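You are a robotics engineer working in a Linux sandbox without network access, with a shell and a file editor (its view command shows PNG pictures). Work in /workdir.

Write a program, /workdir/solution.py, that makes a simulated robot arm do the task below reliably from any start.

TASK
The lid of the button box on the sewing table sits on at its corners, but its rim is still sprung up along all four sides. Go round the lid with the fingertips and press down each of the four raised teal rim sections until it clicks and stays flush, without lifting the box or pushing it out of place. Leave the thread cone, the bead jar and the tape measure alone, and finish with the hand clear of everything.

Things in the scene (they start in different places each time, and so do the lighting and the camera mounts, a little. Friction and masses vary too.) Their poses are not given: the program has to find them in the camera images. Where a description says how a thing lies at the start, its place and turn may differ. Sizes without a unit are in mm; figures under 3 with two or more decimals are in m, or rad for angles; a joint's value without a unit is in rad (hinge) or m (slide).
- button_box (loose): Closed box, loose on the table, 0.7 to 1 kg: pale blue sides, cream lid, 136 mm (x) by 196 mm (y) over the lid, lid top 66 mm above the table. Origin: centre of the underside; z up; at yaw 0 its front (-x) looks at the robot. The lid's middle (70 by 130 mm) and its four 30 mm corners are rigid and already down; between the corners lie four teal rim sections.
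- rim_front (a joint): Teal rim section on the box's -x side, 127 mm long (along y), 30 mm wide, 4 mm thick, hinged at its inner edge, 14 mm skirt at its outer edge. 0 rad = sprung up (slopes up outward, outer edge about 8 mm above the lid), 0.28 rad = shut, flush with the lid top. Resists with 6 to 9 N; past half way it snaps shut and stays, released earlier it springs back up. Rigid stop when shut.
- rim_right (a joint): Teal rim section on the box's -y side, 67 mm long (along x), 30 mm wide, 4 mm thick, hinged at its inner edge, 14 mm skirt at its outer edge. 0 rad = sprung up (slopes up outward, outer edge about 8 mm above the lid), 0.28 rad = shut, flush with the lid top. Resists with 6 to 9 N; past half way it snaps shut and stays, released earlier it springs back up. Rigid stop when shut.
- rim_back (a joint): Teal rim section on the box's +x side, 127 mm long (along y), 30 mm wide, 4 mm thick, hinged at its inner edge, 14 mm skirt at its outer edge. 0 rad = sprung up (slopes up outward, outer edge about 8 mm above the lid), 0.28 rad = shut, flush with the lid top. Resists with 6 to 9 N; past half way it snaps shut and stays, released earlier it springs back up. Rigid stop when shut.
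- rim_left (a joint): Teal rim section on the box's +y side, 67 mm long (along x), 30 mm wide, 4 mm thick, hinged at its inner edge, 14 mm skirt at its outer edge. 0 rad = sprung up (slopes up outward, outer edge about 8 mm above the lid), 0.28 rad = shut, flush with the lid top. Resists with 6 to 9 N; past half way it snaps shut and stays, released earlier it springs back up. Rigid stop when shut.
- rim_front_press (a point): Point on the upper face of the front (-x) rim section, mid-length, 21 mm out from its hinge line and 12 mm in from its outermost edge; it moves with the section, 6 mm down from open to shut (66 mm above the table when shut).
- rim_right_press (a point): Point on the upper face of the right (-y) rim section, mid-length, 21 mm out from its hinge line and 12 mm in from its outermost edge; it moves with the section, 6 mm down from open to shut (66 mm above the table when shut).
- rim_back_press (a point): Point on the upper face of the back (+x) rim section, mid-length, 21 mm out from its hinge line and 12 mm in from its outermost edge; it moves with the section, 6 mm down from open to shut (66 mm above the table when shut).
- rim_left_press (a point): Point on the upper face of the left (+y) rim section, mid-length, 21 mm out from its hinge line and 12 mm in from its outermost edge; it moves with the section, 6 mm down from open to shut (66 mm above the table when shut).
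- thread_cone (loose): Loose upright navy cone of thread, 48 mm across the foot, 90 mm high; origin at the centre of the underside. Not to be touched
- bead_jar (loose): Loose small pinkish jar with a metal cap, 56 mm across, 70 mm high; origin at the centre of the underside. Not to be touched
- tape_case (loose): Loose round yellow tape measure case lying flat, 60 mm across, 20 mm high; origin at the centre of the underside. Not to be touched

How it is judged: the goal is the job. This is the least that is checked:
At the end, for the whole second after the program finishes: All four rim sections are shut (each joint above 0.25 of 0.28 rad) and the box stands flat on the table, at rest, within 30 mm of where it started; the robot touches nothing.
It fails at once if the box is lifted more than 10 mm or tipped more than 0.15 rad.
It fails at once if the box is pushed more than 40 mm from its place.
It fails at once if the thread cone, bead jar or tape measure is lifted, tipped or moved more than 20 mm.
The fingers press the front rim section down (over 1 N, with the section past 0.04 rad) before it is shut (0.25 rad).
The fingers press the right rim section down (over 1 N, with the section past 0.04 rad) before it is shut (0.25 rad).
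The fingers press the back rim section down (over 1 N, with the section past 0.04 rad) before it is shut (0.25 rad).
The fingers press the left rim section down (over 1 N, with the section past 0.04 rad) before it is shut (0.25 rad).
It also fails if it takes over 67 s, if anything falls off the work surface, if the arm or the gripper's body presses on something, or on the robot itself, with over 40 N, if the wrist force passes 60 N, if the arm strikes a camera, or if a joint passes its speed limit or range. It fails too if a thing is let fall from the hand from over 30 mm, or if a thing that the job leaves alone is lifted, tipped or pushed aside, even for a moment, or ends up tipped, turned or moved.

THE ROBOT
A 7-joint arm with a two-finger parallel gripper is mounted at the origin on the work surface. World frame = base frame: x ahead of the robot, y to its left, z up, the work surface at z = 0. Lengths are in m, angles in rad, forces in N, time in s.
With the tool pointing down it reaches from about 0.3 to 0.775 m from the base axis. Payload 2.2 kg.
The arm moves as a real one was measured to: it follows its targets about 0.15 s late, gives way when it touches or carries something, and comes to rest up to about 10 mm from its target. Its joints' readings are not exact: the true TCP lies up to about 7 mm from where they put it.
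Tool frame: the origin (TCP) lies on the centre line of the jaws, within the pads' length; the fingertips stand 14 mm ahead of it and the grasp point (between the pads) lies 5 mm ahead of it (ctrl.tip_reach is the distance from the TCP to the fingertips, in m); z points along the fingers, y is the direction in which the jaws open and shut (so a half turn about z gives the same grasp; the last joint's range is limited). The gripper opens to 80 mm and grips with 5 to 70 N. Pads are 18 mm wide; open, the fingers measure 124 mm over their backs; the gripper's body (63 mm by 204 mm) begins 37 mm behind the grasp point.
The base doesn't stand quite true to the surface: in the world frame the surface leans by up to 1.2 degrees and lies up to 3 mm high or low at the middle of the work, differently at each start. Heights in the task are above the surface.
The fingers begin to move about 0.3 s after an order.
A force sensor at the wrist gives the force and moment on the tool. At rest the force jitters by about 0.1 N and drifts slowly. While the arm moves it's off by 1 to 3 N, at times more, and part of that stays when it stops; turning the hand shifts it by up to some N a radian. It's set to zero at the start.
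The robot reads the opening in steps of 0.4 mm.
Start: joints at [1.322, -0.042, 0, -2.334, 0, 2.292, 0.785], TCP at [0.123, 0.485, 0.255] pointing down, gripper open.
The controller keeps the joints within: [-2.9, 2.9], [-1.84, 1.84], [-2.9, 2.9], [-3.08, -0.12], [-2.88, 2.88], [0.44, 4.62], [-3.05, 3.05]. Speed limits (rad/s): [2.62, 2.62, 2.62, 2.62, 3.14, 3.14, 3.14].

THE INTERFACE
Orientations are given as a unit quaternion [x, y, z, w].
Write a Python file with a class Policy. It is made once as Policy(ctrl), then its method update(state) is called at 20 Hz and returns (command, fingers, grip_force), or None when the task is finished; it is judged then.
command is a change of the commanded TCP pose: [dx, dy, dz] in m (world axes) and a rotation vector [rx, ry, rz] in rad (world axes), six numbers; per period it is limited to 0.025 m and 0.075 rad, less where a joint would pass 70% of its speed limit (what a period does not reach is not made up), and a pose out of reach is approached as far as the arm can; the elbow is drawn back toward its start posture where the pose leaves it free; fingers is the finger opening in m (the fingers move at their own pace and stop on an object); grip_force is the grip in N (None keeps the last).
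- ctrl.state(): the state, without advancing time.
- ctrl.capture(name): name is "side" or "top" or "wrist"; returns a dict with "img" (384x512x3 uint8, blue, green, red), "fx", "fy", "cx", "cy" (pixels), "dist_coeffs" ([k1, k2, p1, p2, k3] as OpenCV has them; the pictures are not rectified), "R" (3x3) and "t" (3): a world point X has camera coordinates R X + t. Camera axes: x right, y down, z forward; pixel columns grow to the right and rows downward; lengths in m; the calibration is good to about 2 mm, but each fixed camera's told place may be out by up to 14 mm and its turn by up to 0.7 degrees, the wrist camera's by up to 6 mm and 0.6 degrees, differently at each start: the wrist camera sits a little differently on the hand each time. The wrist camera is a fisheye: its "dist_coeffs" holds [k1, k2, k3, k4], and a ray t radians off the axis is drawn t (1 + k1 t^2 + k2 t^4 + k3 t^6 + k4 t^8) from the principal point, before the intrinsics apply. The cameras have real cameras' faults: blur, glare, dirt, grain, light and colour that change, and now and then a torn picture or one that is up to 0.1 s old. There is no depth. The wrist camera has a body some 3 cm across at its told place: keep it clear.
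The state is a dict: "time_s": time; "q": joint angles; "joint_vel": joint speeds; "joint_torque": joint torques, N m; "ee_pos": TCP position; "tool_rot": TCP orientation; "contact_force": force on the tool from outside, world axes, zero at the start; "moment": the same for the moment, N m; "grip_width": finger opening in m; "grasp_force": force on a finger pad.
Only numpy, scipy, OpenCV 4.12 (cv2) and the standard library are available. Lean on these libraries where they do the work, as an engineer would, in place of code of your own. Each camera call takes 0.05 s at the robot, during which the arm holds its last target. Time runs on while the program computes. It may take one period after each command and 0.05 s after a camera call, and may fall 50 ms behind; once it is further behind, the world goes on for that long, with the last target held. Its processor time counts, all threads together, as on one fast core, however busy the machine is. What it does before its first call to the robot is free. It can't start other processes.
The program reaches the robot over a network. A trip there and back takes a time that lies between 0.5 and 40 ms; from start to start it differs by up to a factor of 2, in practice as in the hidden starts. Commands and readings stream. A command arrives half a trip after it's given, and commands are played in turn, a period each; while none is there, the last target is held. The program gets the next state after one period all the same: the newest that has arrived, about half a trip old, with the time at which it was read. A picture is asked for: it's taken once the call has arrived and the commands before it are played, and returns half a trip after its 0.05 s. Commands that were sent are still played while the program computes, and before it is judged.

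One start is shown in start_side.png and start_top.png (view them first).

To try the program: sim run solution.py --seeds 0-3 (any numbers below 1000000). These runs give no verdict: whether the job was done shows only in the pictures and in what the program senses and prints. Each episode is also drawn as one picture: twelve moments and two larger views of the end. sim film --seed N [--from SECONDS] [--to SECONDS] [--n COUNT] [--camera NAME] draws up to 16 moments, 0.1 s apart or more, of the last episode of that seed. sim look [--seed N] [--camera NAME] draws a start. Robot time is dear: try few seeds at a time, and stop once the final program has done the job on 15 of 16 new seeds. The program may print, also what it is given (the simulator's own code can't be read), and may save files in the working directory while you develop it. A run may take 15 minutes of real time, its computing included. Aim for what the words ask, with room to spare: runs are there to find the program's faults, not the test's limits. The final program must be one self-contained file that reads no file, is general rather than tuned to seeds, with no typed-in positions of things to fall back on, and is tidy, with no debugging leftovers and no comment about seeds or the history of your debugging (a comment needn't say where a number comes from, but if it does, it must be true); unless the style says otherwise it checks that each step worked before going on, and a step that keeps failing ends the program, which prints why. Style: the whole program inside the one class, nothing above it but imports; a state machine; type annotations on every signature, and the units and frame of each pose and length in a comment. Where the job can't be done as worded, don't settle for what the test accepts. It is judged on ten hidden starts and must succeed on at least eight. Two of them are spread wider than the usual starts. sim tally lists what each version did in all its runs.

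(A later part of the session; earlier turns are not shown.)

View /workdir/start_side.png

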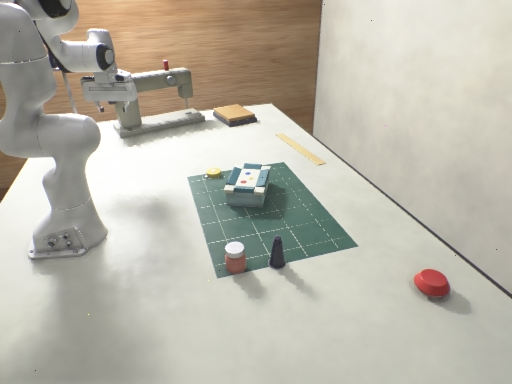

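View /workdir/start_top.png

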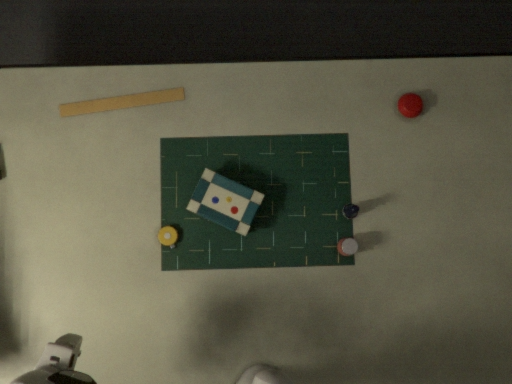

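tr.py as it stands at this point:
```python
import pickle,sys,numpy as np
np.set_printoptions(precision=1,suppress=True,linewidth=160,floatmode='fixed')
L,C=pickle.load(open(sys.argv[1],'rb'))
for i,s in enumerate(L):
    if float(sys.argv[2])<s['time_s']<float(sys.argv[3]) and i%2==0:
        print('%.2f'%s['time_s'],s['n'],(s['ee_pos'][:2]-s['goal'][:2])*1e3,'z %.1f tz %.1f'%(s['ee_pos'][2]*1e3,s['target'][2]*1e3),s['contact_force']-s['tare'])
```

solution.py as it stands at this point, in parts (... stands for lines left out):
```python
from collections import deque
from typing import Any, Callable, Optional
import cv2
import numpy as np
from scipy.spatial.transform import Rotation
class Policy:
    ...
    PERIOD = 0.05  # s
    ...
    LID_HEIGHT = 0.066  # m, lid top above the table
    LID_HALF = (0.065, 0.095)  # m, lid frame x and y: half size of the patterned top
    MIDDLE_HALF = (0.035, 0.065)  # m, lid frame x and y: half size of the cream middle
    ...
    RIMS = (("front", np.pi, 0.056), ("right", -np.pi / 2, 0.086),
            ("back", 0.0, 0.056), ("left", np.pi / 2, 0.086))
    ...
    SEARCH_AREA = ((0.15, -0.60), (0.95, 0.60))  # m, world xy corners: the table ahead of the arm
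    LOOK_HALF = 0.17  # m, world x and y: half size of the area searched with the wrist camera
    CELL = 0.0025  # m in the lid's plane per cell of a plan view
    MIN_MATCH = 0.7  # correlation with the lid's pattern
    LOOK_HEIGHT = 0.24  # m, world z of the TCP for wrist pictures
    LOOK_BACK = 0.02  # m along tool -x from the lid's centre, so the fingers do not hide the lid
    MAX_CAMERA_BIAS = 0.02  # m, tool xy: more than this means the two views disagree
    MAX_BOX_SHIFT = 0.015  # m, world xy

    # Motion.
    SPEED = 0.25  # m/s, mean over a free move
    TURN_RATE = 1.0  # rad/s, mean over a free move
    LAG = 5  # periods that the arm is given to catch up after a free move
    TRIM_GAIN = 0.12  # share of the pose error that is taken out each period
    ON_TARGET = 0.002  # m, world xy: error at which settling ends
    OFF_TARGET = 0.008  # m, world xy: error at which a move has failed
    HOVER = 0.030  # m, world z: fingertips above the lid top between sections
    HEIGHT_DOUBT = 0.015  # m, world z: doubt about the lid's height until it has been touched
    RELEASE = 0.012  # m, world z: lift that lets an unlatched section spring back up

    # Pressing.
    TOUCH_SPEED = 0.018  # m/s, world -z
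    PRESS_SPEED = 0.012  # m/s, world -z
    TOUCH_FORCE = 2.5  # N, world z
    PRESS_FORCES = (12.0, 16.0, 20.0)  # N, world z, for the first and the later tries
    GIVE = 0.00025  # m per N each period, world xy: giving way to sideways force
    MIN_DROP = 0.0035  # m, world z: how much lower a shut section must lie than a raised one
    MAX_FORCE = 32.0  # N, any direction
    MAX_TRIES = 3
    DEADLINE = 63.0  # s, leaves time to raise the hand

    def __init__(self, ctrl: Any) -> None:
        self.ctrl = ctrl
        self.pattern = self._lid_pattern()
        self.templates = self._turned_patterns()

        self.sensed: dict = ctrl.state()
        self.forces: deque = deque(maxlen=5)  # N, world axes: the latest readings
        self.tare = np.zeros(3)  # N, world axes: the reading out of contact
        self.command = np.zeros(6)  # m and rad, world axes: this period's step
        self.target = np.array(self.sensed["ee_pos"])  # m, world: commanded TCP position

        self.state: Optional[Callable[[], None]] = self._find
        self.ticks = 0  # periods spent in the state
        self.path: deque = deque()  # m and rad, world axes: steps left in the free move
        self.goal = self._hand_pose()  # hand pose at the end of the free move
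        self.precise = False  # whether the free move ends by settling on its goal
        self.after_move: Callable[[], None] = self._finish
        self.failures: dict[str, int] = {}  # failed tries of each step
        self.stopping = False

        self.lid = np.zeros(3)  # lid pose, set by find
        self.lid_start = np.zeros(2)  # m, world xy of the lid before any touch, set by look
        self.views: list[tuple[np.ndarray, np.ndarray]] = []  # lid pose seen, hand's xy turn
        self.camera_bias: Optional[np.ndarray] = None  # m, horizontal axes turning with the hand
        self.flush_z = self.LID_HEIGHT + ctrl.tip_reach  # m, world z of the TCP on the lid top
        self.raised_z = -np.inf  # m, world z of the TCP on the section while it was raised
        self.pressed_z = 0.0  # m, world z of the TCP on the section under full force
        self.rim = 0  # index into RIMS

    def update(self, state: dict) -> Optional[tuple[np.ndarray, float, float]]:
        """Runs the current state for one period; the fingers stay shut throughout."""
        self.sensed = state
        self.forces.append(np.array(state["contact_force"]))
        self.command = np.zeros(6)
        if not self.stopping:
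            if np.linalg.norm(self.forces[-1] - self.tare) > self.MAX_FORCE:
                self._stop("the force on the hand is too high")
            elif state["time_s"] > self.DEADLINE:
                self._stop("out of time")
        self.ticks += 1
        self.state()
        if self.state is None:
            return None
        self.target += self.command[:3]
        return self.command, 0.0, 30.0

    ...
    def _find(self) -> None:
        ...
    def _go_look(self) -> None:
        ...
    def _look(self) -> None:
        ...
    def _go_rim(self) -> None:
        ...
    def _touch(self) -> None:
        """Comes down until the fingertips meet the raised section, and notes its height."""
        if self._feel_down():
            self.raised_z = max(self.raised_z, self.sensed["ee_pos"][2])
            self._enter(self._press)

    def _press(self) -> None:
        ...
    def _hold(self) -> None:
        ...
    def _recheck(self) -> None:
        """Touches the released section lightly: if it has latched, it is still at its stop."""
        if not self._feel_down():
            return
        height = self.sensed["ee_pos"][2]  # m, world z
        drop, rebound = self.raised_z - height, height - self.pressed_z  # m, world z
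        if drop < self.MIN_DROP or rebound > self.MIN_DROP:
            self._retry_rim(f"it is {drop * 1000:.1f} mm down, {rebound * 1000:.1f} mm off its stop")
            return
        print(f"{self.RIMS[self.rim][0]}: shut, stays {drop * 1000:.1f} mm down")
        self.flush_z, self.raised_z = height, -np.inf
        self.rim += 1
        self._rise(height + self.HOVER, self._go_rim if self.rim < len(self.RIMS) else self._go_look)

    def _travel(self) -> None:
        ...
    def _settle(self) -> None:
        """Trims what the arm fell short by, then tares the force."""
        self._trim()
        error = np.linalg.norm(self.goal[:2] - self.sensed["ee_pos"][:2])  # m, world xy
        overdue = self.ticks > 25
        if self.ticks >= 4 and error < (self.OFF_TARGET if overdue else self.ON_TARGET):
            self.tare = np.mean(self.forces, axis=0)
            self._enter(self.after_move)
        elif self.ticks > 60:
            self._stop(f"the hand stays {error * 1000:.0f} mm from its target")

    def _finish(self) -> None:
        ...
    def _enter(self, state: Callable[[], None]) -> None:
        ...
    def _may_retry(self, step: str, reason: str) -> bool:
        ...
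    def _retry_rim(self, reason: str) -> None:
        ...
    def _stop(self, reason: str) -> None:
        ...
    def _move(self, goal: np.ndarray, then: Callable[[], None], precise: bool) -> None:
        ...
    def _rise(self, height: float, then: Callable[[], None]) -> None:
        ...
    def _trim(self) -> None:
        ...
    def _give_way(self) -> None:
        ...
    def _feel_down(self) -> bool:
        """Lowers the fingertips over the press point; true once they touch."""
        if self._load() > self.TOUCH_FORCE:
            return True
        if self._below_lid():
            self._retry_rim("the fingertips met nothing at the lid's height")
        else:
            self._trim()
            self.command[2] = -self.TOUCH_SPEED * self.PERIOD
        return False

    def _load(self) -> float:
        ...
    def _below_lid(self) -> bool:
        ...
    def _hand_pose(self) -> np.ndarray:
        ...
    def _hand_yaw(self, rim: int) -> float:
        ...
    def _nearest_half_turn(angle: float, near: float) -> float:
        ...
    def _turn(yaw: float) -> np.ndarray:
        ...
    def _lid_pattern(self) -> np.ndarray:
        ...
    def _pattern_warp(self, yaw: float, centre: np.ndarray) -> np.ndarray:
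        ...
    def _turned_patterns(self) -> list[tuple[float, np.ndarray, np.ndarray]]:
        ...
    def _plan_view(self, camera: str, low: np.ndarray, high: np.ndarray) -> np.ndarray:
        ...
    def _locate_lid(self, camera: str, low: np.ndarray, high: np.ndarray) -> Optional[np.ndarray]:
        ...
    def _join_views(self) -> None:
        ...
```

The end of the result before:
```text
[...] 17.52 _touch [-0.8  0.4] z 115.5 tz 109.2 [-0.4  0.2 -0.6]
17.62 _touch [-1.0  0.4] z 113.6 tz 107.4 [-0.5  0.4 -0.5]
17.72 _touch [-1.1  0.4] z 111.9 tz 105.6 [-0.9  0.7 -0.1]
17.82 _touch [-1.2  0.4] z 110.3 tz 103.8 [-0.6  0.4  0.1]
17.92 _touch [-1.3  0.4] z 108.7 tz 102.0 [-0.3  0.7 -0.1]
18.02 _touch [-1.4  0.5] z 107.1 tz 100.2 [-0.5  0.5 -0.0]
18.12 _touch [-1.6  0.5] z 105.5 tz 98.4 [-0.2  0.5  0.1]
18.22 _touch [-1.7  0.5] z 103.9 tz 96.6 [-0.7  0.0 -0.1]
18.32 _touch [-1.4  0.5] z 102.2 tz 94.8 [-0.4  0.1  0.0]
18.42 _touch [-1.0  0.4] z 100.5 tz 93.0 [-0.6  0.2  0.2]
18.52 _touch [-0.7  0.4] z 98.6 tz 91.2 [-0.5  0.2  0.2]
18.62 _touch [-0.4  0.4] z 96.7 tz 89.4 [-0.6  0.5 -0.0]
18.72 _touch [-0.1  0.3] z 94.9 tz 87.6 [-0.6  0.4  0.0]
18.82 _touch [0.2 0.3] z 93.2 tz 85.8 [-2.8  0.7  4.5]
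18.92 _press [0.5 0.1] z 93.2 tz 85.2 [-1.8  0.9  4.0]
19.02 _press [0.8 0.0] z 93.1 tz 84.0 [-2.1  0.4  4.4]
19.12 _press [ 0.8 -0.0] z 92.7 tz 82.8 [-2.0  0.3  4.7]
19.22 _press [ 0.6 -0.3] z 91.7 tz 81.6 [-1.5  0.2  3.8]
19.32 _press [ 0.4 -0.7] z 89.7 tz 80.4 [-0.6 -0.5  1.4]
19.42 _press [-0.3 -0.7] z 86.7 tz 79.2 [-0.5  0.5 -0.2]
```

```bash
cd /workdir; cat > mat.py <<'E'
import pickle,numpy as np,cv2,glob,sys
exec(open('solution.py').read())
out=[]
for f in sys.argv[1:]:
    L,C=pickle.load(open(f,'rb'))
    class K:
        tip_reach=.0136
        def state(s): return L[0]
        def capture(s,n): return s.c
    k=K();p=Policy(k); xy=np.array([int(v) for v in f[:-4].split('_')[1:]])/1e3
    p.CELL=.001;row=[]
    for h in (0.008,0.074):
        p.LID_HEIGHT=h;V=[]
        for i in (4,-2):
            k.c=C[i][1];V.append(p._plan_view('wrist',xy-.22,xy+.22))
        row.append(np.dstack([V[0],V[0],V[1]]))
    out.append(np.hstack(row))
cv2.imwrite('m.png',np.vstack(out)*1.3)
E
python3 mat.py data/r_*; python3 tr.py data/r_48*.pkl 19.4 40 | awk '{z=$0; sub(/.* z /,"",z); if (z+0<93.5) print}'
```

View /workdir/m.png

```text
19.42 _press [-0.3 -0.7] z 86.7 tz 79.2 [-0.5  0.5 -0.2]
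19.52 _press [-0.6 -0.7] z 84.2 tz 78.0 [-3.7  1.0 10.1]
19.62 _press [-0.3 -0.7] z 84.4 tz 76.8 [-1.7  0.9  6.0]
19.72 _press [-0.4 -0.7] z 84.3 tz 75.6 [-1.6  0.8  7.3]
19.82 _press [-0.4 -0.7] z 84.1 tz 74.4 [-2.2  1.0 10.1]
19.92 _press [-0.5 -0.6] z 84.0 tz 73.2 [-2.6  1.4 12.9]
20.02 _hold [-0.5 -0.6] z 83.9 tz 73.2 [-3.2  1.9 16.0]
20.12 _hold [-0.6 -0.6] z 83.9 tz 73.2 [-2.6  2.2 16.2]
20.22 _travel [-0.7 -0.6] z 83.8 tz 73.4 [-1.5  1.8 15.7]
20.32 _travel [-0.7 -0.5] z 83.9 tz 76.9 [-0.6  0.9 15.3]
20.42 _travel [-0.7 -0.5] z 83.9 tz 84.5 [ 0.0  0.7 12.9]
20.52 _travel [-0.6 -0.5] z 84.2 tz 92.2 [0.9 0.4 6.4]
20.62 _travel [-0.7 -0.5] z 84.5 tz 95.7 [0.4 0.3 0.2]
20.72 _travel [-1.4 -0.3] z 85.7 tz 95.9 [-0.4  0.4 -0.7]
20.82 _travel [-1.1 -0.4] z 88.8 tz 95.9 [-0.7  0.3  0.1]
20.92 _travel [-1.2 -0.4] z 91.2 tz 95.9 [-0.8  0.3 -0.2]
21.02 _recheck [-1.9 -0.3] z 91.7 tz 94.1 [-0.7  0.5  0.0]
21.12 _recheck [-2.4 -0.1] z 91.5 tz 92.3 [-0.4  0.5 -0.3]
21.22 _recheck [-2.7  0.1] z 91.3 tz 90.5 [-0.3  0.3  0.1]
21.32 _recheck [-2.9  0.3] z 91.2 tz 88.7 [-0.6  0.7 -0.2]
21.42 _recheck [-3.1  0.5] z 91.0 tz 86.9 [-0.5  0.7  0.2]
21.52 _recheck [-3.3  0.6] z 90.8 tz 85.1 [-0.5  0.6  0.2]
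21.62 _recheck [-3.8  0.8] z 89.8 tz 83.3 [-0.3  0.6 -0.0]
21.72 _recheck [-4.7  1.0] z 88.1 tz 81.5 [-0.4  0.5 -0.0]
21.82 _recheck [-5.2  1.1] z 86.4 tz 79.7 [-0.1  0.8  0.1]
21.92 _recheck [-4.5  1.0] z 84.9 tz 77.9 [-0.5  0.5  0.6]
22.02 _recheck [-3.0  0.7] z 84.5 tz 76.1 [-0.7  0.7  1.0]
22.12 _recheck [-2.0  0.5] z 84.4 tz 75.2 [-2.0  0.3  4.3]
22.22 _travel [-1.4  0.4] z 84.2 tz 76.5 [-3.1  0.3  6.8]
22.32 _travel [-1.1  0.3] z 84.3 tz 83.4 [-3.3  0.6  6.9]
22.42 _travel [-0.8  0.3] z 84.4 tz 94.8 [-2.3  1.0  2.7]
22.52 _travel [0.7 0.0] z 85.3 tz 106.1 [-0.9  1.0 -0.2]
22.62 _travel [ 4.1 -0.7] z 88.7 tz 113.0 [-1.2  0.3 -0.7]
27.12 _touch [-0.5  0.2] z 93.3 tz 86.1 [-1.7 -0.3  3.7]
27.22 _press [-0.4  0.2] z 93.2 tz 85.5 [-2.5 -0.3  3.8]
27.32 _press [-0.3  0.2] z 93.1 tz 84.3 [-2.3 -0.3  3.7]
27.42 _press [-0.2  0.2] z 92.5 tz 83.1 [-1.6 -0.3  3.8]
27.52 _press [-0.0  0.0] z 91.3 tz 81.9 [-0.3 -0.0  3.0]
27.62 _press [ 0.2 -0.1] z 89.2 tz 80.7 [ 0.3 -0.2  0.7]
27.72 _press [-0.6 -0.2] z 85.8 tz 79.5 [-0.3 -0.3 -0.4]
27.82 _press [-0.3 -0.2] z 85.5 tz 78.3 [-2.5 -0.4  5.4]
27.92 _press [-0.3 -0.2] z 85.5 tz 77.1 [-2.6 -0.3  5.8]
28.02 _press [-0.3 -0.2] z 85.5 tz 75.9 [-2.1  0.1  7.0]
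28.12 _press [-0.4 -0.2] z 85.3 tz 74.7 [-3.0  0.2 10.7]
28.22 _press [-0.5 -0.2] z 85.2 tz 74.1 [-3.8  0.4 14.0]
28.32 _hold [-0.5 -0.2] z 85.1 tz 74.1 [-3.5  0.4 15.3]
28.42 _hold [-0.6 -0.2] z 85.1 tz 74.1 [-2.5  0.3 15.1]
28.52 _travel [-0.7 -0.1] z 85.1 tz 75.5 [-1.2 -0.1 14.7]
28.62 _travel [-0.7 -0.1] z 85.1 tz 81.4 [-0.5  0.1 13.9]
28.72 _travel [-0.7 -0.1] z 85.3 tz 89.8 [0.5 0.1 9.6]
28.82 _travel [-0.5 -0.1] z 85.7 tz 95.8 [ 1.2 -0.1  2.3]
28.92 _travel [-0.9 -0.2] z 86.2 tz 97.1 [-0.1 -0.5 -0.6]
29.02 _travel [-0.8 -0.5] z 88.7 tz 97.1 [ 0.2 -0.3  0.0]
29.12 _travel [-0.4 -0.6] z 91.8 tz 97.1 [ 0.3 -0.6  0.2]
29.22 _recheck [-1.0 -0.4] z 93.1 tz 96.2 [-0.1 -0.8 -0.1]
29.32 _recheck [-1.6 -0.3] z 92.9 tz 94.4 [-0.1 -0.6 -0.2]
29.42 _recheck [-2.2 -0.3] z 92.6 tz 92.6 [-0.0 -0.7 -0.1]
29.52 _recheck [-2.7 -0.2] z 92.2 tz 90.8 [-0.2 -0.3 -0.2]
29.62 _recheck [-3.2  0.1] z 91.8 tz 89.0 [-0.3 -0.3 -0.5]
29.72 _recheck [-3.5  0.2] z 91.6 tz 87.2 [ 0.0 -0.5 -0.5]
29.82 _recheck [-3.8  0.3] z 91.3 tz 85.4 [-0.1 -0.1 -0.1]
29.92 _recheck [-4.3  0.3] z 90.1 tz 83.6 [ 0.0 -0.1 -0.2]
30.02 _recheck [-5.1  0.3] z 88.3 tz 81.8 [ 0.0 -0.4 -0.3]
30.12 _recheck [-5.6  0.3] z 86.6 tz 80.0 [-0.2 -0.6  0.1]
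30.22 _recheck [-5.1  0.2] z 85.7 tz 78.2 [-1.8 -0.3  1.9]
30.32 _recheck [-4.0  0.2] z 85.6 tz 76.4 [-2.5 -0.2  4.2]
30.42 _travel [-3.5  0.2] z 85.6 tz 76.6 [-2.6 -0.3  5.5]
30.52 _travel [-2.8  0.2] z 85.5 tz 80.5 [-3.1 -0.3  7.0]
30.62 _travel [-2.4  0.2] z 85.6 tz 90.0 [-2.7 -0.3  4.8]
30.72 _travel [-1.8  0.2] z 86.0 tz 102.0 [-0.8 -0.3 -0.6]
30.82 _travel [ 2.1 -0.0] z 88.7 tz 111.5 [-0.2 -0.6 -0.4]
35.22 _touch [-0.2 -0.4] z 92.6 tz 84.8 [-3.2 -0.0  4.8]
35.32 _press [ 0.0 -0.4] z 92.7 tz 84.2 [-2.8  0.2  4.1]
35.42 _press [-0.0 -0.3] z 92.6 tz 83.0 [-2.9  0.0  4.8]
35.52 _press [ 0.0 -0.3] z 92.5 tz 81.8 [-3.0 -0.1  5.9]
35.62 _press [-0.1 -0.2] z 92.2 tz 80.6 [-2.6  0.0  5.8]
35.72 _press [-0.0  0.2] z 91.2 tz 79.4 [-1.4  0.7  4.6]
35.82 _press [-0.1  0.8] z 88.7 tz 78.2 [-0.5  0.5  0.6]
35.92 _press [-0.6  0.7] z 86.5 tz 77.0 [-1.9  0.7  4.6]
36.02 _press [-0.6  0.8] z 86.4 tz 75.8 [-3.1 -0.4  9.7]
36.12 _press [-0.6  0.8] z 86.3 tz 74.6 [-3.7 -0.7 13.0]
36.22 _hold [-0.7  0.8] z 86.2 tz 74.6 [-3.8 -0.7 15.6]
36.32 _hold [-0.8  0.8] z 86.2 tz 74.6 [-3.1 -0.5 15.9]
36.42 _travel [-0.9  0.8] z 86.2 tz 74.8 [-2.0 -0.2 15.3]
36.52 _travel [-1.0  0.8] z 86.2 tz 78.4 [-0.8 -0.1 14.8]
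36.62 _travel [-0.9  0.8] z 86.3 tz 86.4 [-0.3  0.1 12.8]
36.72 _travel [-0.9  0.8] z 86.5 tz 94.4 [0.5 0.0 6.3]
36.82 _travel [-1.0  0.9] z 86.8 tz 98.0 [-0.4  0.1  0.3]
36.92 _travel [-1.8  1.2] z 88.0 tz 98.2 [-0.7  0.5 -0.6]
37.02 _travel [-1.6  1.5] z 91.5 tz 98.2 [-0.4  0.3 -0.3]
37.72 _recheck [-3.6 -0.5] z 93.3 tz 87.4 [-0.9 -0.1  0.1]
37.82 _recheck [-4.2 -0.6] z 92.0 tz 85.6 [-0.9  0.3 -0.0]
37.92 _recheck [-5.0 -0.7] z 90.2 tz 83.8 [-1.2  0.1  0.1]
38.02 _recheck [-5.0 -0.6] z 88.4 tz 82.0 [-1.2  0.5 -0.2]
38.12 _recheck [-4.0 -0.5] z 86.9 tz 80.2 [-1.1  0.0 -0.1]
38.22 _recheck [-2.4 -0.4] z 86.8 tz 78.4 [-0.7 -0.2  0.4]
38.32 _recheck [-1.6 -0.4] z 86.6 tz 77.5 [-3.7 -0.3  7.8]
38.42 _travel [-1.3 -0.4] z 86.5 tz 78.9 [-3.3 -0.5  6.6]
38.52 _travel [-1.2 -0.4] z 86.5 tz 85.7 [-3.5 -0.5  6.7]
38.62 _travel [-1.1 -0.4] z 86.7 tz 97.0 [-2.9 -0.5  2.8]
38.72 _travel [ 0.3 -0.1] z 87.8 tz 108.4 [-1.1  0.2 -0.7]
38.82 _travel [4.1 0.5] z 91.7 tz 115.2 [-1.0  0.7 -1.0]
[ WARN:0@0.336] global loadsave.cpp:1063 imwrite_ Unsupported depth image for selected encoder is fallbacked to CV_8U.
```

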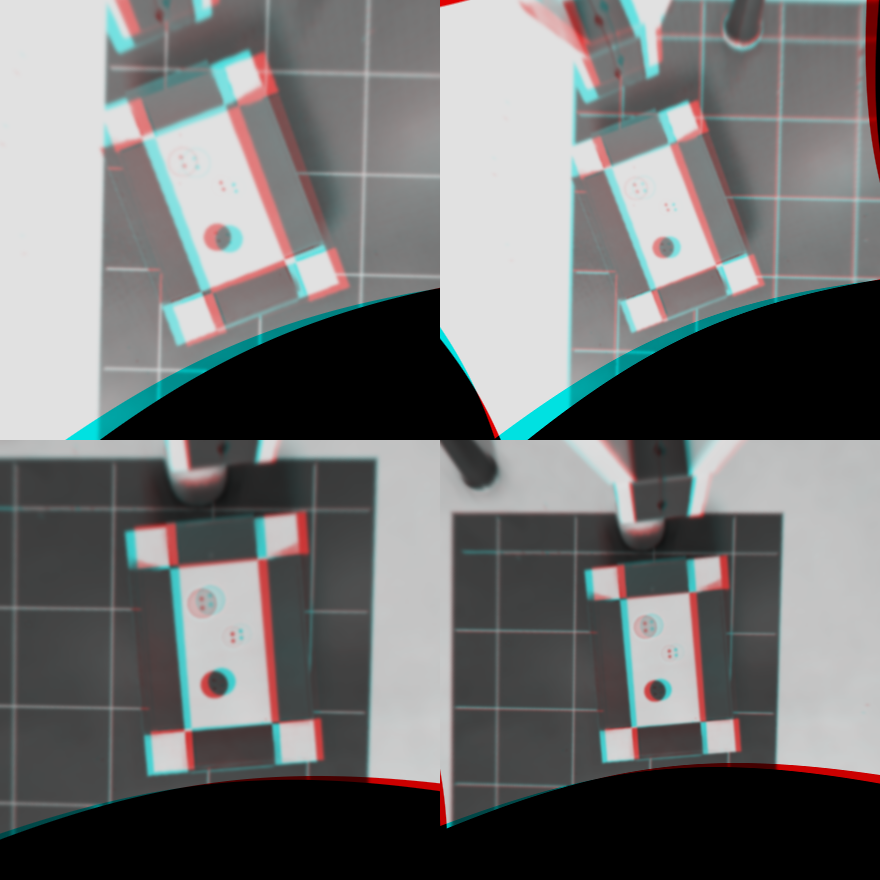

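```bash
cd /workdir; python3 - <<'E'
s=open('solution.py').read()
def r(a,b):
    global s
    assert s.count(a)==1,a
    s=s.replace(a,b)
r("PRESS_SPEED = 0.012","PRESS_SPEED = 0.009")
r("(12.0, 16.0, 20.0)","(11.0, 15.0, 19.0)")
r("""        self.rim = 0""","""        self.touch_xy = np.zeros(2)  # m, world xy commanded when the section was first touched
        self.rim = 0""")
r("""        if self._feel_down():
            self.raised_z = max(self.raised_z, self.sensed["ee_pos"][2])
""","""        self._trim()
        if self._feel_down():
            self.raised_z = max(self.raised_z, self.sensed["ee_pos"][2])
            self.touch_xy = self.target[:2].copy()
""")
r("""        if not self._feel_down():
""","""        # Undo the giving way instead of trimming, which would wind up and drag the box.
        self.command[:2] = self.TRIM_GAIN * (self.touch_xy - self.target[:2])
        if not self._feel_down():
""")
r("""            self._trim()
            self.command[2] = -self.TOUCH""","""            self.command[2] = -self.TOUCH""")
r("Lowers the fingertips over the press point; true","Lowers the fingertips by one step; true")
open('solution.py','w').write(s)
E
cat solution.py tail.py > dev.py; rm data/r_*; sim run dev.py --seeds 0; python3 tr.py data/r_48*.pkl 10 33| awk '{z=$0; sub(/.* z /,"",z); if (z+0<95.5) print}'
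```

```text
seed 0: ran (42.2 s, 0.28 s of it while the program computed)
  peaks (forces smoothed over 0.04 s; joint_speed as a share of its limit): {'wrist_N': 15.57, 'joint_speed': 0.56}
  printed:
      # top 0.0 [ 0.4853 -0.0031 -0.4017] [0.945 1.019 1.013]
      # wrist 4.0 [ 0.4796 -0.0173 -0.3682] [0.975 1.045 1.036]
      # wrist 6.2 [ 0.4749 -0.0107 -0.37  ] [0.971 1.045 1.039]
    front: shut, stays 7.0 mm down
    right: shut, stays 8.8 mm down
    back: shut, stays 8.0 mm down
    left: shut, stays 6.2 mm down
      # wrist 40.7 [ 0.483  -0.0165 -0.3638] [0.972 1.046 1.039]
    the box is 3.3 mm from where it started
    4 of 4 rim sections are shut; the hand is raised
      # data/r_481_-11.pkl bias [-0.00629134 -0.00096693]
seed 0 drawn, picture: /workdir/pics/film_6_0.png
1 run
10.52 _touch [ 0.1 -0.0] z 94.5 tz 87.4 [ 0.0 -0.0 -0.0]
10.62 _touch [ 0.1 -0.0] z 92.7 tz 85.6 [-0.5 -0.1  2.5]
10.72 _press [0.2 0.0] z 92.3 tz 85.2 [-2.1 -0.2  6.0]
10.82 _press [0.2 0.0] z 92.3 tz 84.3 [-2.2 -0.1  5.8]
10.92 _press [0.1 0.0] z 92.3 tz 83.4 [-2.1 -0.1  6.1]
11.02 _press [0.0 0.0] z 92.1 tz 82.5 [-1.8 -0.1  6.2]
11.12 _press [-0.2  0.2] z 91.4 tz 81.6 [-1.8 -0.1  5.1]
11.22 _press [-0.8  0.4] z 89.8 tz 80.7 [-0.9  0.6  2.0]
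11.32 _press [-1.6  0.5] z 86.9 tz 79.8 [-0.3 -0.3 -0.1]
11.42 _press [-1.6  0.5] z 85.2 tz 78.9 [-1.7 -0.2  5.9]
11.52 _press [-1.6  0.5] z 85.2 tz 78.0 [-2.3 -0.1  7.2]
11.62 _press [-1.6  0.5] z 85.2 tz 77.1 [-2.4 -0.1  9.0]
11.72 _press [-1.7  0.5] z 85.1 tz 76.2 [-3.0 -0.1 12.5]
11.82 _hold [-1.8  0.5] z 85.0 tz 76.2 [-3.4 -0.1 15.3]
11.92 _hold [-1.9  0.5] z 84.9 tz 76.2 [-2.4 -0.0 15.1]
12.02 _travel [-1.9  0.5] z 84.9 tz 76.3 [-1.4 -0.1 14.5]
12.12 _travel [-2.0  0.5] z 84.9 tz 79.5 [-0.6  0.0 14.3]
12.22 _travel [-2.0  0.6] z 85.0 tz 86.5 [-0.2  0.1 12.0]
12.32 _travel [-1.9  0.6] z 85.2 tz 93.5 [0.9 0.1 5.7]
12.42 _travel [-1.9  0.6] z 85.5 tz 96.8 [ 0.2  0.1 -0.2]
12.52 _travel [-2.3  0.6] z 86.6 tz 96.9 [ 0.2  0.3 -0.5]
12.62 _travel [-1.7  0.6] z 89.6 tz 96.9 [0.1 0.1 0.3]
12.72 _travel [-1.8  0.6] z 91.7 tz 96.9 [ 0.1 -0.1  0.0]
12.82 _recheck [-2.4  0.6] z 92.3 tz 95.1 [0.2 0.1 0.0]
12.92 _recheck [-2.7  0.6] z 92.2 tz 93.3 [ 0.4 -0.1  0.1]
13.02 _recheck [-2.7  0.5] z 92.2 tz 91.5 [ 0.4 -0.1 -0.0]
13.12 _recheck [-2.7  0.4] z 92.2 tz 89.7 [ 0.3 -0.0  0.1]
13.22 _recheck [-2.3  0.3] z 92.4 tz 87.9 [ 0.2 -0.2  0.1]
13.32 _recheck [-1.8  0.3] z 92.5 tz 86.1 [ 0.1 -0.4  0.2]
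13.42 _recheck [-1.3  0.2] z 91.6 tz 84.3 [-0.1  0.1  0.3]
13.52 _recheck [-1.0  0.2] z 89.8 tz 82.5 [-0.3  0.4  0.3]
13.62 _recheck [-0.6  0.2] z 87.8 tz 80.7 [-0.1 -0.1 -0.2]
13.72 _recheck [-0.3  0.2] z 85.8 tz 78.9 [ 0.0 -0.1 -0.1]
13.82 _recheck [0.3 0.2] z 85.3 tz 78.0 [-2.2 -0.2  5.1]
13.92 _travel [0.3 0.2] z 85.3 tz 79.7 [-2.3 -0.1  5.9]
14.02 _travel [0.3 0.2] z 85.3 tz 87.6 [-2.2 -0.1  5.9]
14.12 _travel [0.4 0.2] z 85.3 tz 99.8 [-2.7 -0.2  3.9]
14.22 _travel [2.7 0.2] z 86.6 tz 110.5 [-0.2 -0.2 -0.7]
14.32 _travel [7.2 0.4] z 91.5 tz 115.1 [ 0.0 -0.1 -0.5]
18.72 _touch [0.1 0.4] z 94.8 tz 87.5 [-0.6  0.4 -0.1]
18.82 _touch [0.3 0.3] z 93.2 tz 85.7 [-2.6  0.6  4.4]
18.92 _press [0.7 0.1] z 93.2 tz 85.2 [-1.9  0.8  4.0]
19.02 _press [1.0 0.0] z 93.1 tz 84.3 [-2.0  0.4  4.4]
19.12 _press [ 1.0 -0.1] z 92.7 tz 83.4 [-1.9  0.3  4.5]
19.22 _press [ 0.9 -0.3] z 91.8 tz 82.5 [-1.5  0.3  3.7]
19.32 _press [ 0.7 -0.6] z 90.2 tz 81.6 [-0.7 -0.5  1.8]
19.42 _press [ 0.2 -0.6] z 87.8 tz 80.7 [-0.5  0.3 -0.1]
19.52 _press [-0.7  0.0] z 85.0 tz 79.8 [-0.4  0.5  0.0]
19.62 _press [-0.4  0.0] z 84.5 tz 78.9 [-1.9  1.0  5.1]
19.72 _press [-0.5  0.0] z 84.4 tz 78.0 [-1.8  0.7  5.4]
19.82 _press [-0.5  0.1] z 84.3 tz 77.1 [-1.9  0.4  7.1]
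19.92 _press [-0.6  0.1] z 84.2 tz 76.2 [-2.3  0.4  9.4]
20.02 _press [-0.6  0.1] z 84.1 tz 75.3 [-3.0  0.7 12.1]
20.12 _hold [-0.7  0.2] z 84.0 tz 75.3 [-2.6  0.7 13.4]
20.22 _hold [-0.8  0.2] z 84.0 tz 75.3 [-2.1  0.5 13.5]
20.32 _travel [-0.8  0.3] z 84.0 tz 75.5 [-1.1  0.3 13.2]
20.42 _travel [-0.9  0.3] z 84.0 tz 78.7 [-0.5  0.1 12.9]
20.52 _travel [-0.9  0.3] z 84.0 tz 85.7 [ 0.0 -0.1 10.9]
20.62 _travel [-0.8  0.3] z 84.3 tz 92.6 [ 1.0 -0.2  4.8]
20.72 _travel [-0.9  0.4] z 84.6 tz 95.8 [ 0.1  0.3 -0.3]
20.82 _travel [-1.4  0.9] z 85.9 tz 96.0 [-0.7  0.4 -0.4]
20.92 _travel [-0.9  1.1] z 89.2 tz 96.0 [-0.8  0.3 -0.6]
21.02 _travel [-1.1  1.1] z 91.4 tz 96.0 [-0.5  0.6  0.1]
21.12 _recheck [-1.8  1.3] z 91.9 tz 94.2 [-0.5  0.5 -0.1]
21.22 _recheck [-2.1  1.3] z 91.8 tz 92.4 [-0.3  0.4  0.1]
21.32 _recheck [-2.1  1.1] z 91.8 tz 90.6 [-0.6  0.7 -0.2]
21.42 _recheck [-2.1  1.0] z 91.8 tz 88.8 [-0.5  0.6  0.0]
21.52 _recheck [-2.0  0.8] z 91.8 tz 87.0 [-0.5  0.6 -0.1]
21.62 _recheck [-1.8  0.7] z 91.8 tz 85.2 [-0.5  0.6 -0.1]
21.72 _recheck [-1.4  0.6] z 90.9 tz 83.4 [-0.5  0.6  0.0]
21.82 _recheck [-1.1  0.5] z 89.1 tz 81.6 [-0.0  0.8 -0.0]
21.92 _recheck [-0.7  0.4] z 87.1 tz 79.8 [-0.5  0.5  0.5]
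22.02 _recheck [-0.4  0.2] z 85.1 tz 78.0 [-0.5  0.6 -0.1]
22.12 _recheck [0.2 0.0] z 84.5 tz 76.2 [-1.2  0.6  2.1]
22.22 _recheck [ 0.3 -0.0] z 84.3 tz 75.3 [-2.5  0.8  5.3]
22.32 _travel [0.3 0.0] z 84.3 tz 76.7 [-2.6  0.9  6.6]
22.42 _travel [0.3 0.0] z 84.3 tz 83.5 [-2.8  0.9  6.5]
22.52 _travel [ 0.5 -0.0] z 84.4 tz 94.8 [-2.4  1.0  3.1]
22.62 _travel [ 2.0 -0.3] z 85.2 tz 106.1 [-1.5  0.4 -0.4]
22.72 _travel [ 6.3 -1.2] z 89.0 tz 112.9 [-0.3  0.3 -1.0]
27.12 _touch [-0.7  0.2] z 94.9 tz 88.0 [ 0.1 -0.3 -0.4]
27.22 _touch [-0.3  0.1] z 93.7 tz 87.1 [-2.2 -0.3  3.6]
27.32 _press [-0.3  0.1] z 93.7 tz 86.2 [-2.3 -0.2  3.5]
27.42 _press [-0.2  0.1] z 93.5 tz 85.3 [-2.1 -0.3  3.7]
27.52 _press [-0.1  0.1] z 92.8 tz 84.4 [-1.3 -0.0  3.5]
27.62 _press [ 0.1 -0.1] z 91.6 tz 83.5 [-0.5 -0.1  2.5]
27.72 _press [ 0.3 -0.2] z 89.8 tz 82.6 [ 0.3 -0.3  0.5]
27.82 _press [-0.3 -0.2] z 87.2 tz 81.7 [-0.3 -0.4 -0.1]
27.92 _press [-0.5 -0.2] z 85.5 tz 80.8 [-4.4 -0.1  6.5]
28.02 _press [-0.4 -0.3] z 85.5 tz 79.9 [-2.8  0.1  5.6]
28.12 _press [-0.5 -0.3] z 85.5 tz 79.0 [-2.4  0.2  6.4]
28.22 _press [-0.6 -0.3] z 85.3 tz 78.1 [-2.9  0.3  9.0]
28.32 _press [-0.6 -0.3] z 85.3 tz 77.2 [-3.2  0.3 11.3]
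28.42 _hold [-0.7 -0.3] z 85.2 tz 77.2 [-2.3  0.1 12.1]
28.52 _hold [-0.8 -0.2] z 85.2 tz 77.2 [-1.6 -0.2 12.0]
28.62 _travel [-0.8 -0.2] z 85.2 tz 77.3 [-0.7 -0.0 11.7]
28.72 _travel [-0.8 -0.2] z 85.2 tz 80.4 [-0.1  0.1 11.6]
28.82 _travel [-0.8 -0.2] z 85.3 tz 87.2 [ 0.2 -0.0  9.6]
28.92 _travel [-0.7 -0.2] z 85.5 tz 93.9 [ 0.7 -0.2  4.6]
29.02 _travel [-0.8 -0.2] z 85.9 tz 97.0 [ 0.1 -0.3  0.1]
29.12 _travel [-1.1 -0.3] z 87.4 tz 97.2 [ 0.0 -0.6 -0.3]
29.22 _travel [-0.5 -0.3] z 90.8 tz 97.2 [ 0.0 -0.9 -0.1]
29.32 _travel [-0.7 -0.1] z 93.0 tz 97.2 [-0.2 -0.6  0.3]
29.42 _recheck [-1.4 -0.0] z 93.2 tz 95.4 [-0.2 -0.6  0.1]
29.52 _recheck [-1.8  0.1] z 93.0 tz 93.6 [-0.2 -0.4 -0.3]
29.62 _recheck [-1.8  0.4] z 93.0 tz 91.8 [-0.2 -0.4 -0.2]
29.72 _recheck [-1.7  0.8] z 93.0 tz 90.0 [-0.1 -0.6 -0.5]
29.82 _recheck [-1.7  1.1] z 93.0 tz 88.2 [-0.1 -0.2 -0.2]
29.92 _recheck [-1.8  1.2] z 92.7 tz 86.4 [-0.1 -0.2 -0.2]
30.02 _recheck [-1.8  1.3] z 91.7 tz 84.6 [-0.2 -0.4 -0.1]
30.12 _recheck [-1.5  1.4] z 89.9 tz 82.8 [-0.2 -0.6  0.3]
30.22 _recheck [-1.1  1.4] z 87.9 tz 81.0 [-0.2 -0.6  0.1]
30.32 _recheck [-0.8  1.5] z 85.9 tz 79.2 [-0.1 -0.5  0.1]
30.42 _recheck [-0.3  1.5] z 85.7 tz 78.3 [-1.9 -0.6  3.7]
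30.52 _travel [-0.3  1.4] z 85.7 tz 80.0 [-1.9 -0.5  5.0]
30.62 _travel [-0.2  1.4] z 85.7 tz 87.9 [-2.3 -0.4  5.0]
30.72 _travel [0.0 1.5] z 85.8 tz 100.2 [-2.4 -0.3  1.9]
30.82 _travel [2.6 1.5] z 87.6 tz 110.9 [-0.5 -0.6 -0.4]
30.92 _travel [7.8 1.5] z 93.2 tz 115.5 [ 0.1 -0.9 -0.7]
```

```bash
cd /workdir; python3 - <<'E'
s=open('solution.py').read()
def r(a,b):
    global s
    assert s.count(a)==1,a
    s=s.replace(a,b)
r("TOUCH_FORCE = 2.5","TOUCH_FORCE = 2.0")
r("MAX_BOX_SHIFT = 0.015","MAX_BOX_SHIFT = 0.02")
r("MAX_FORCE = 32.0  # N, any direction","MAX_FORCE = 32.0  # N, any direction, for two readings in a row")
r("if np.linalg.norm(self.forces[-1] - self.tare) >","if np.linalg.norm(np.array(self.forces)[-2:] - self.tare, axis=1).min() >")
r("""        if drop < self.MIN_DROP or rebound > self.MIN_DROP:
            self._retry_rim(f"it is {drop * 1000:.1f} mm down, {rebound * 1000:.1f} mm off its stop")
            return
        print(f"{self.RIMS[self.rim][0]}: shut, stays {drop * 1000:.1f} mm down")
""","""        name = self.RIMS[self.rim][0]
        finding = f"{drop * 1000:.1f} mm below the first touch, {rebound * 1000:.1f} mm off the stop"
        # A soft section can snap shut before the touch is felt. So no drop is asked of a repeat:
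        # freshly aimed, it has borne far more force than the spring could hold up.
        went_down = drop > self.MIN_DROP or name in self.failures
        if not went_down or rebound > self.MIN_DROP:
            self._retry_rim(f"it lies {finding}")
            return
        print(f"{name}: shut, {finding}")
""")
open('solution.py','w').write(s)
E
cat > st.py <<'E'
import pickle,sys,numpy as np,cv2
I=[]
for f in sys.argv[1:]:
    L,C=pickle.load(open(f,'rb'));o=[];air=[]
    for k in range(4):
        P=[s for s in L if s['rim']==k and s['n']=='_press']
        if not P: continue
        z=P[0]['ee_pos'][2]
        o.append(np.median([(s['contact_force']-s['tare'])[2] for s in P[:6]]))
        air+=[(s['contact_force']-s['tare'])[2] for s in L if s['rim']==k and s['n']=='_touch' and s['ee_pos'][2]>z+.002]
    T=[s['ee_pos'][2] for a,s in zip(L,L[1:]) if s['n']=='_travel' and np.linalg.norm(s['ee_pos'][:2]-s['goal'][:2])>.02]
    H=[s['ee_pos'][2] for s in L if s['n']=='_hold']
    q=np.array([s['q'] for s in L])
    print(f,'plateau',np.round(o,1),'air max %.1f'%max(air),'flush %.1f transit min %.1f'%(np.mean(H)*1e3,min(T)*1e3),'q4',q[:,3].min().round(2),q[:,3].max().round(2),'q7',q[:,6].min().round(2),q[:,6].max().round(2))
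    I.append(np.hstack([C[4][1]['img'][:320,110:430],C[-2][1]['img'][:320,110:430]]))
if len(I)%2: I.append(I[0]*0)
cv2.imwrite('m.png',np.vstack([np.hstack(I[i:i+2]) for i in range(0,len(I),2)]))
E
cat solution.py tail.py > dev.py; rm data/r_*; sim run dev.py --seeds 4-7; python3 st.py $(ls -tr data/r_*)
```

View /workdir/m.png

```text
seed 4: ran (43.03 s, 0.3 s of it while the program computed)
  peaks (forces smoothed over 0.04 s; joint_speed as a share of its limit): {'wrist_N': 14.8, 'joint_speed': 0.53}
  printed:
      # top 0.0 [ 0.5846  0.0032 -0.5148] [0.966 1.006 1.001]
      # wrist 4.3 [ 0.5982 -0.0049 -0.4782] [0.966 1.023 1.017]
      # wrist 6.6 [ 0.5982 -0.0042 -0.4832] [0.967 1.023 1.015]
    front: shut, 7.3 mm below the first touch, 0.5 mm off the stop
    right: shut, 8.9 mm below the first touch, 0.5 mm off the stop
    back: shut, 7.9 mm below the first touch, 0.7 mm off the stop
    left: shut, 6.4 mm below the first touch, 0.4 mm off the stop
      # wrist 41.5 [ 0.6015 -0.0049 -0.472 ] [0.97  1.014 1.011]
    the box is 3.3 mm from where it started
    4 of 4 rim sections are shut; the hand is raised
      # data/r_598_-4.pkl bias [-0.00049277  0.00019705]
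seed 5: ran (42.13 s, 0.29 s of it while the program computed)
  peaks (forces smoothed over 0.04 s; joint_speed as a share of its limit): {'wrist_N': 13.81, 'joint_speed': 0.54}
  printed:
      # top 0.0 [ 0.5279  0.151  -0.4394] [0.96  1.009 0.999]
      # wrist 4.0 [ 0.5356  0.1492 -0.4137] [0.963 1.02  1.017]
      # wrist 6.2 [ 0.5347  0.145  -0.4132] [0.965 1.024 1.018]
    front: shut, 6.8 mm below the first touch, 0.4 mm off the stop
    right: shut, 8.4 mm below the first touch, 0.4 mm off the stop
    back: shut, 8.4 mm below the first touch, 0.5 mm off the stop
    left: shut, 6.7 mm below the first touch, 0.5 mm off the stop
      # wrist 40.6 [ 0.5382  0.1504 -0.4132] [0.967 1.018 1.01 ]
    the box is 2.9 mm from where it started
    4 of 4 rim sections are shut; the hand is raised
      # data/r_532_147.pkl bias [ 0.00268951 -0.00190072]
seed 6: ran (42.63 s, 0.3 s of it while the program computed)
  peaks (forces smoothed over 0.04 s; joint_speed as a share of its limit): {'wrist_N': 15.31, 'joint_speed': 0.54}
  printed:
      # top 0.0 [ 0.4665 -0.1137 -0.3117] [0.966 1.019 1.009]
      # wrist 4.3 [ 0.4721 -0.1167 -0.2941] [0.966 1.063 1.053]
      # wrist 6.6 [ 0.4679 -0.114  -0.3017] [0.973 1.063 1.056]
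    front: shut, 7.6 mm below the first touch, 0.3 mm off the stop
    right: shut, 8.6 mm below the first touch, 0.5 mm off the stop
    back: shut, 7.6 mm below the first touch, 0.5 mm off the stop
    left: shut, 5.9 mm below the first touch, 0.6 mm off the stop
      # wrist 41.1 [ 0.4741 -0.1167 -0.2906] [0.964 1.055 1.052]
    the box is 1.9 mm from where it started
    4 of 4 rim sections are shut; the hand is raised
      # data/r_471_-112.pkl bias [-0.00351902 -0.00169067]
seed 7: ran (42.26 s, 0.29 s of it while the program computed)
  peaks (forces smoothed over 0.04 s; joint_speed as a share of its limit): {'wrist_N': 14.5, 'joint_speed': 0.51}
  printed:
      # top 0.0 [ 0.4852  0.1027 -0.6114] [0.968 1.015 1.008]
      # wrist 3.7 [ 0.4859  0.0995 -0.5904] [0.974 1.05  1.04 ]
      # wrist 6.3 [ 0.4908  0.0979 -0.5902] [0.973 1.054 1.037]
    front: shut, 6.5 mm below the first touch, 0.3 mm off the stop
    right: shut, 8.3 mm below the first touch, 0.4 mm off the stop
    back: shut, 8.3 mm below the first touch, 0.4 mm off the stop
    left: shut, 6.8 mm below the first touch, 0.5 mm off the stop
      # wrist 40.7 [ 0.4875  0.1001 -0.5905] [0.975 1.039 1.033]
    the box is 1.7 mm from where it started
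    4 of 4 rim sections are shut; the hand is raised
      # data/r_489_101.pkl bias [-0.00326372  0.0016356 ]
seed 4 drawn, picture: /workdir/pics/film_10_4.png
seed 5 drawn, picture: /workdir/pics/film_10_5.png
seed 6 drawn, picture: /workdir/pics/film_10_6.png
seed 7 drawn, picture: /workdir/pics/film_10_7.png
4 run
data/r_489_101.pkl plateau [5.8 4.8 3.4 4.7] air max 0.7 flush 85.4 transit min 110.0 q4 -2.61 -2.15 q7 -1.61 0.79
data/r_532_147.pkl plateau [5.4 4.8 3.9 4.9] air max 0.7 flush 84.8 transit min 109.8 q4 -2.41 -1.96 q7 -0.21 1.53
data/r_471_-112.pkl plateau [5.6 4.2 4.1 5. ] air max 0.5 flush 85.5 transit min 109.2 q4 -2.65 -2.23 q7 -0.89 0.88
data/r_598_-4.pkl plateau [5.  4.6 4.6 4.3] air max 0.7 flush 85.6 transit min 111.0 q4 -2.34 -1.8 q7 -0.42 1.29
```

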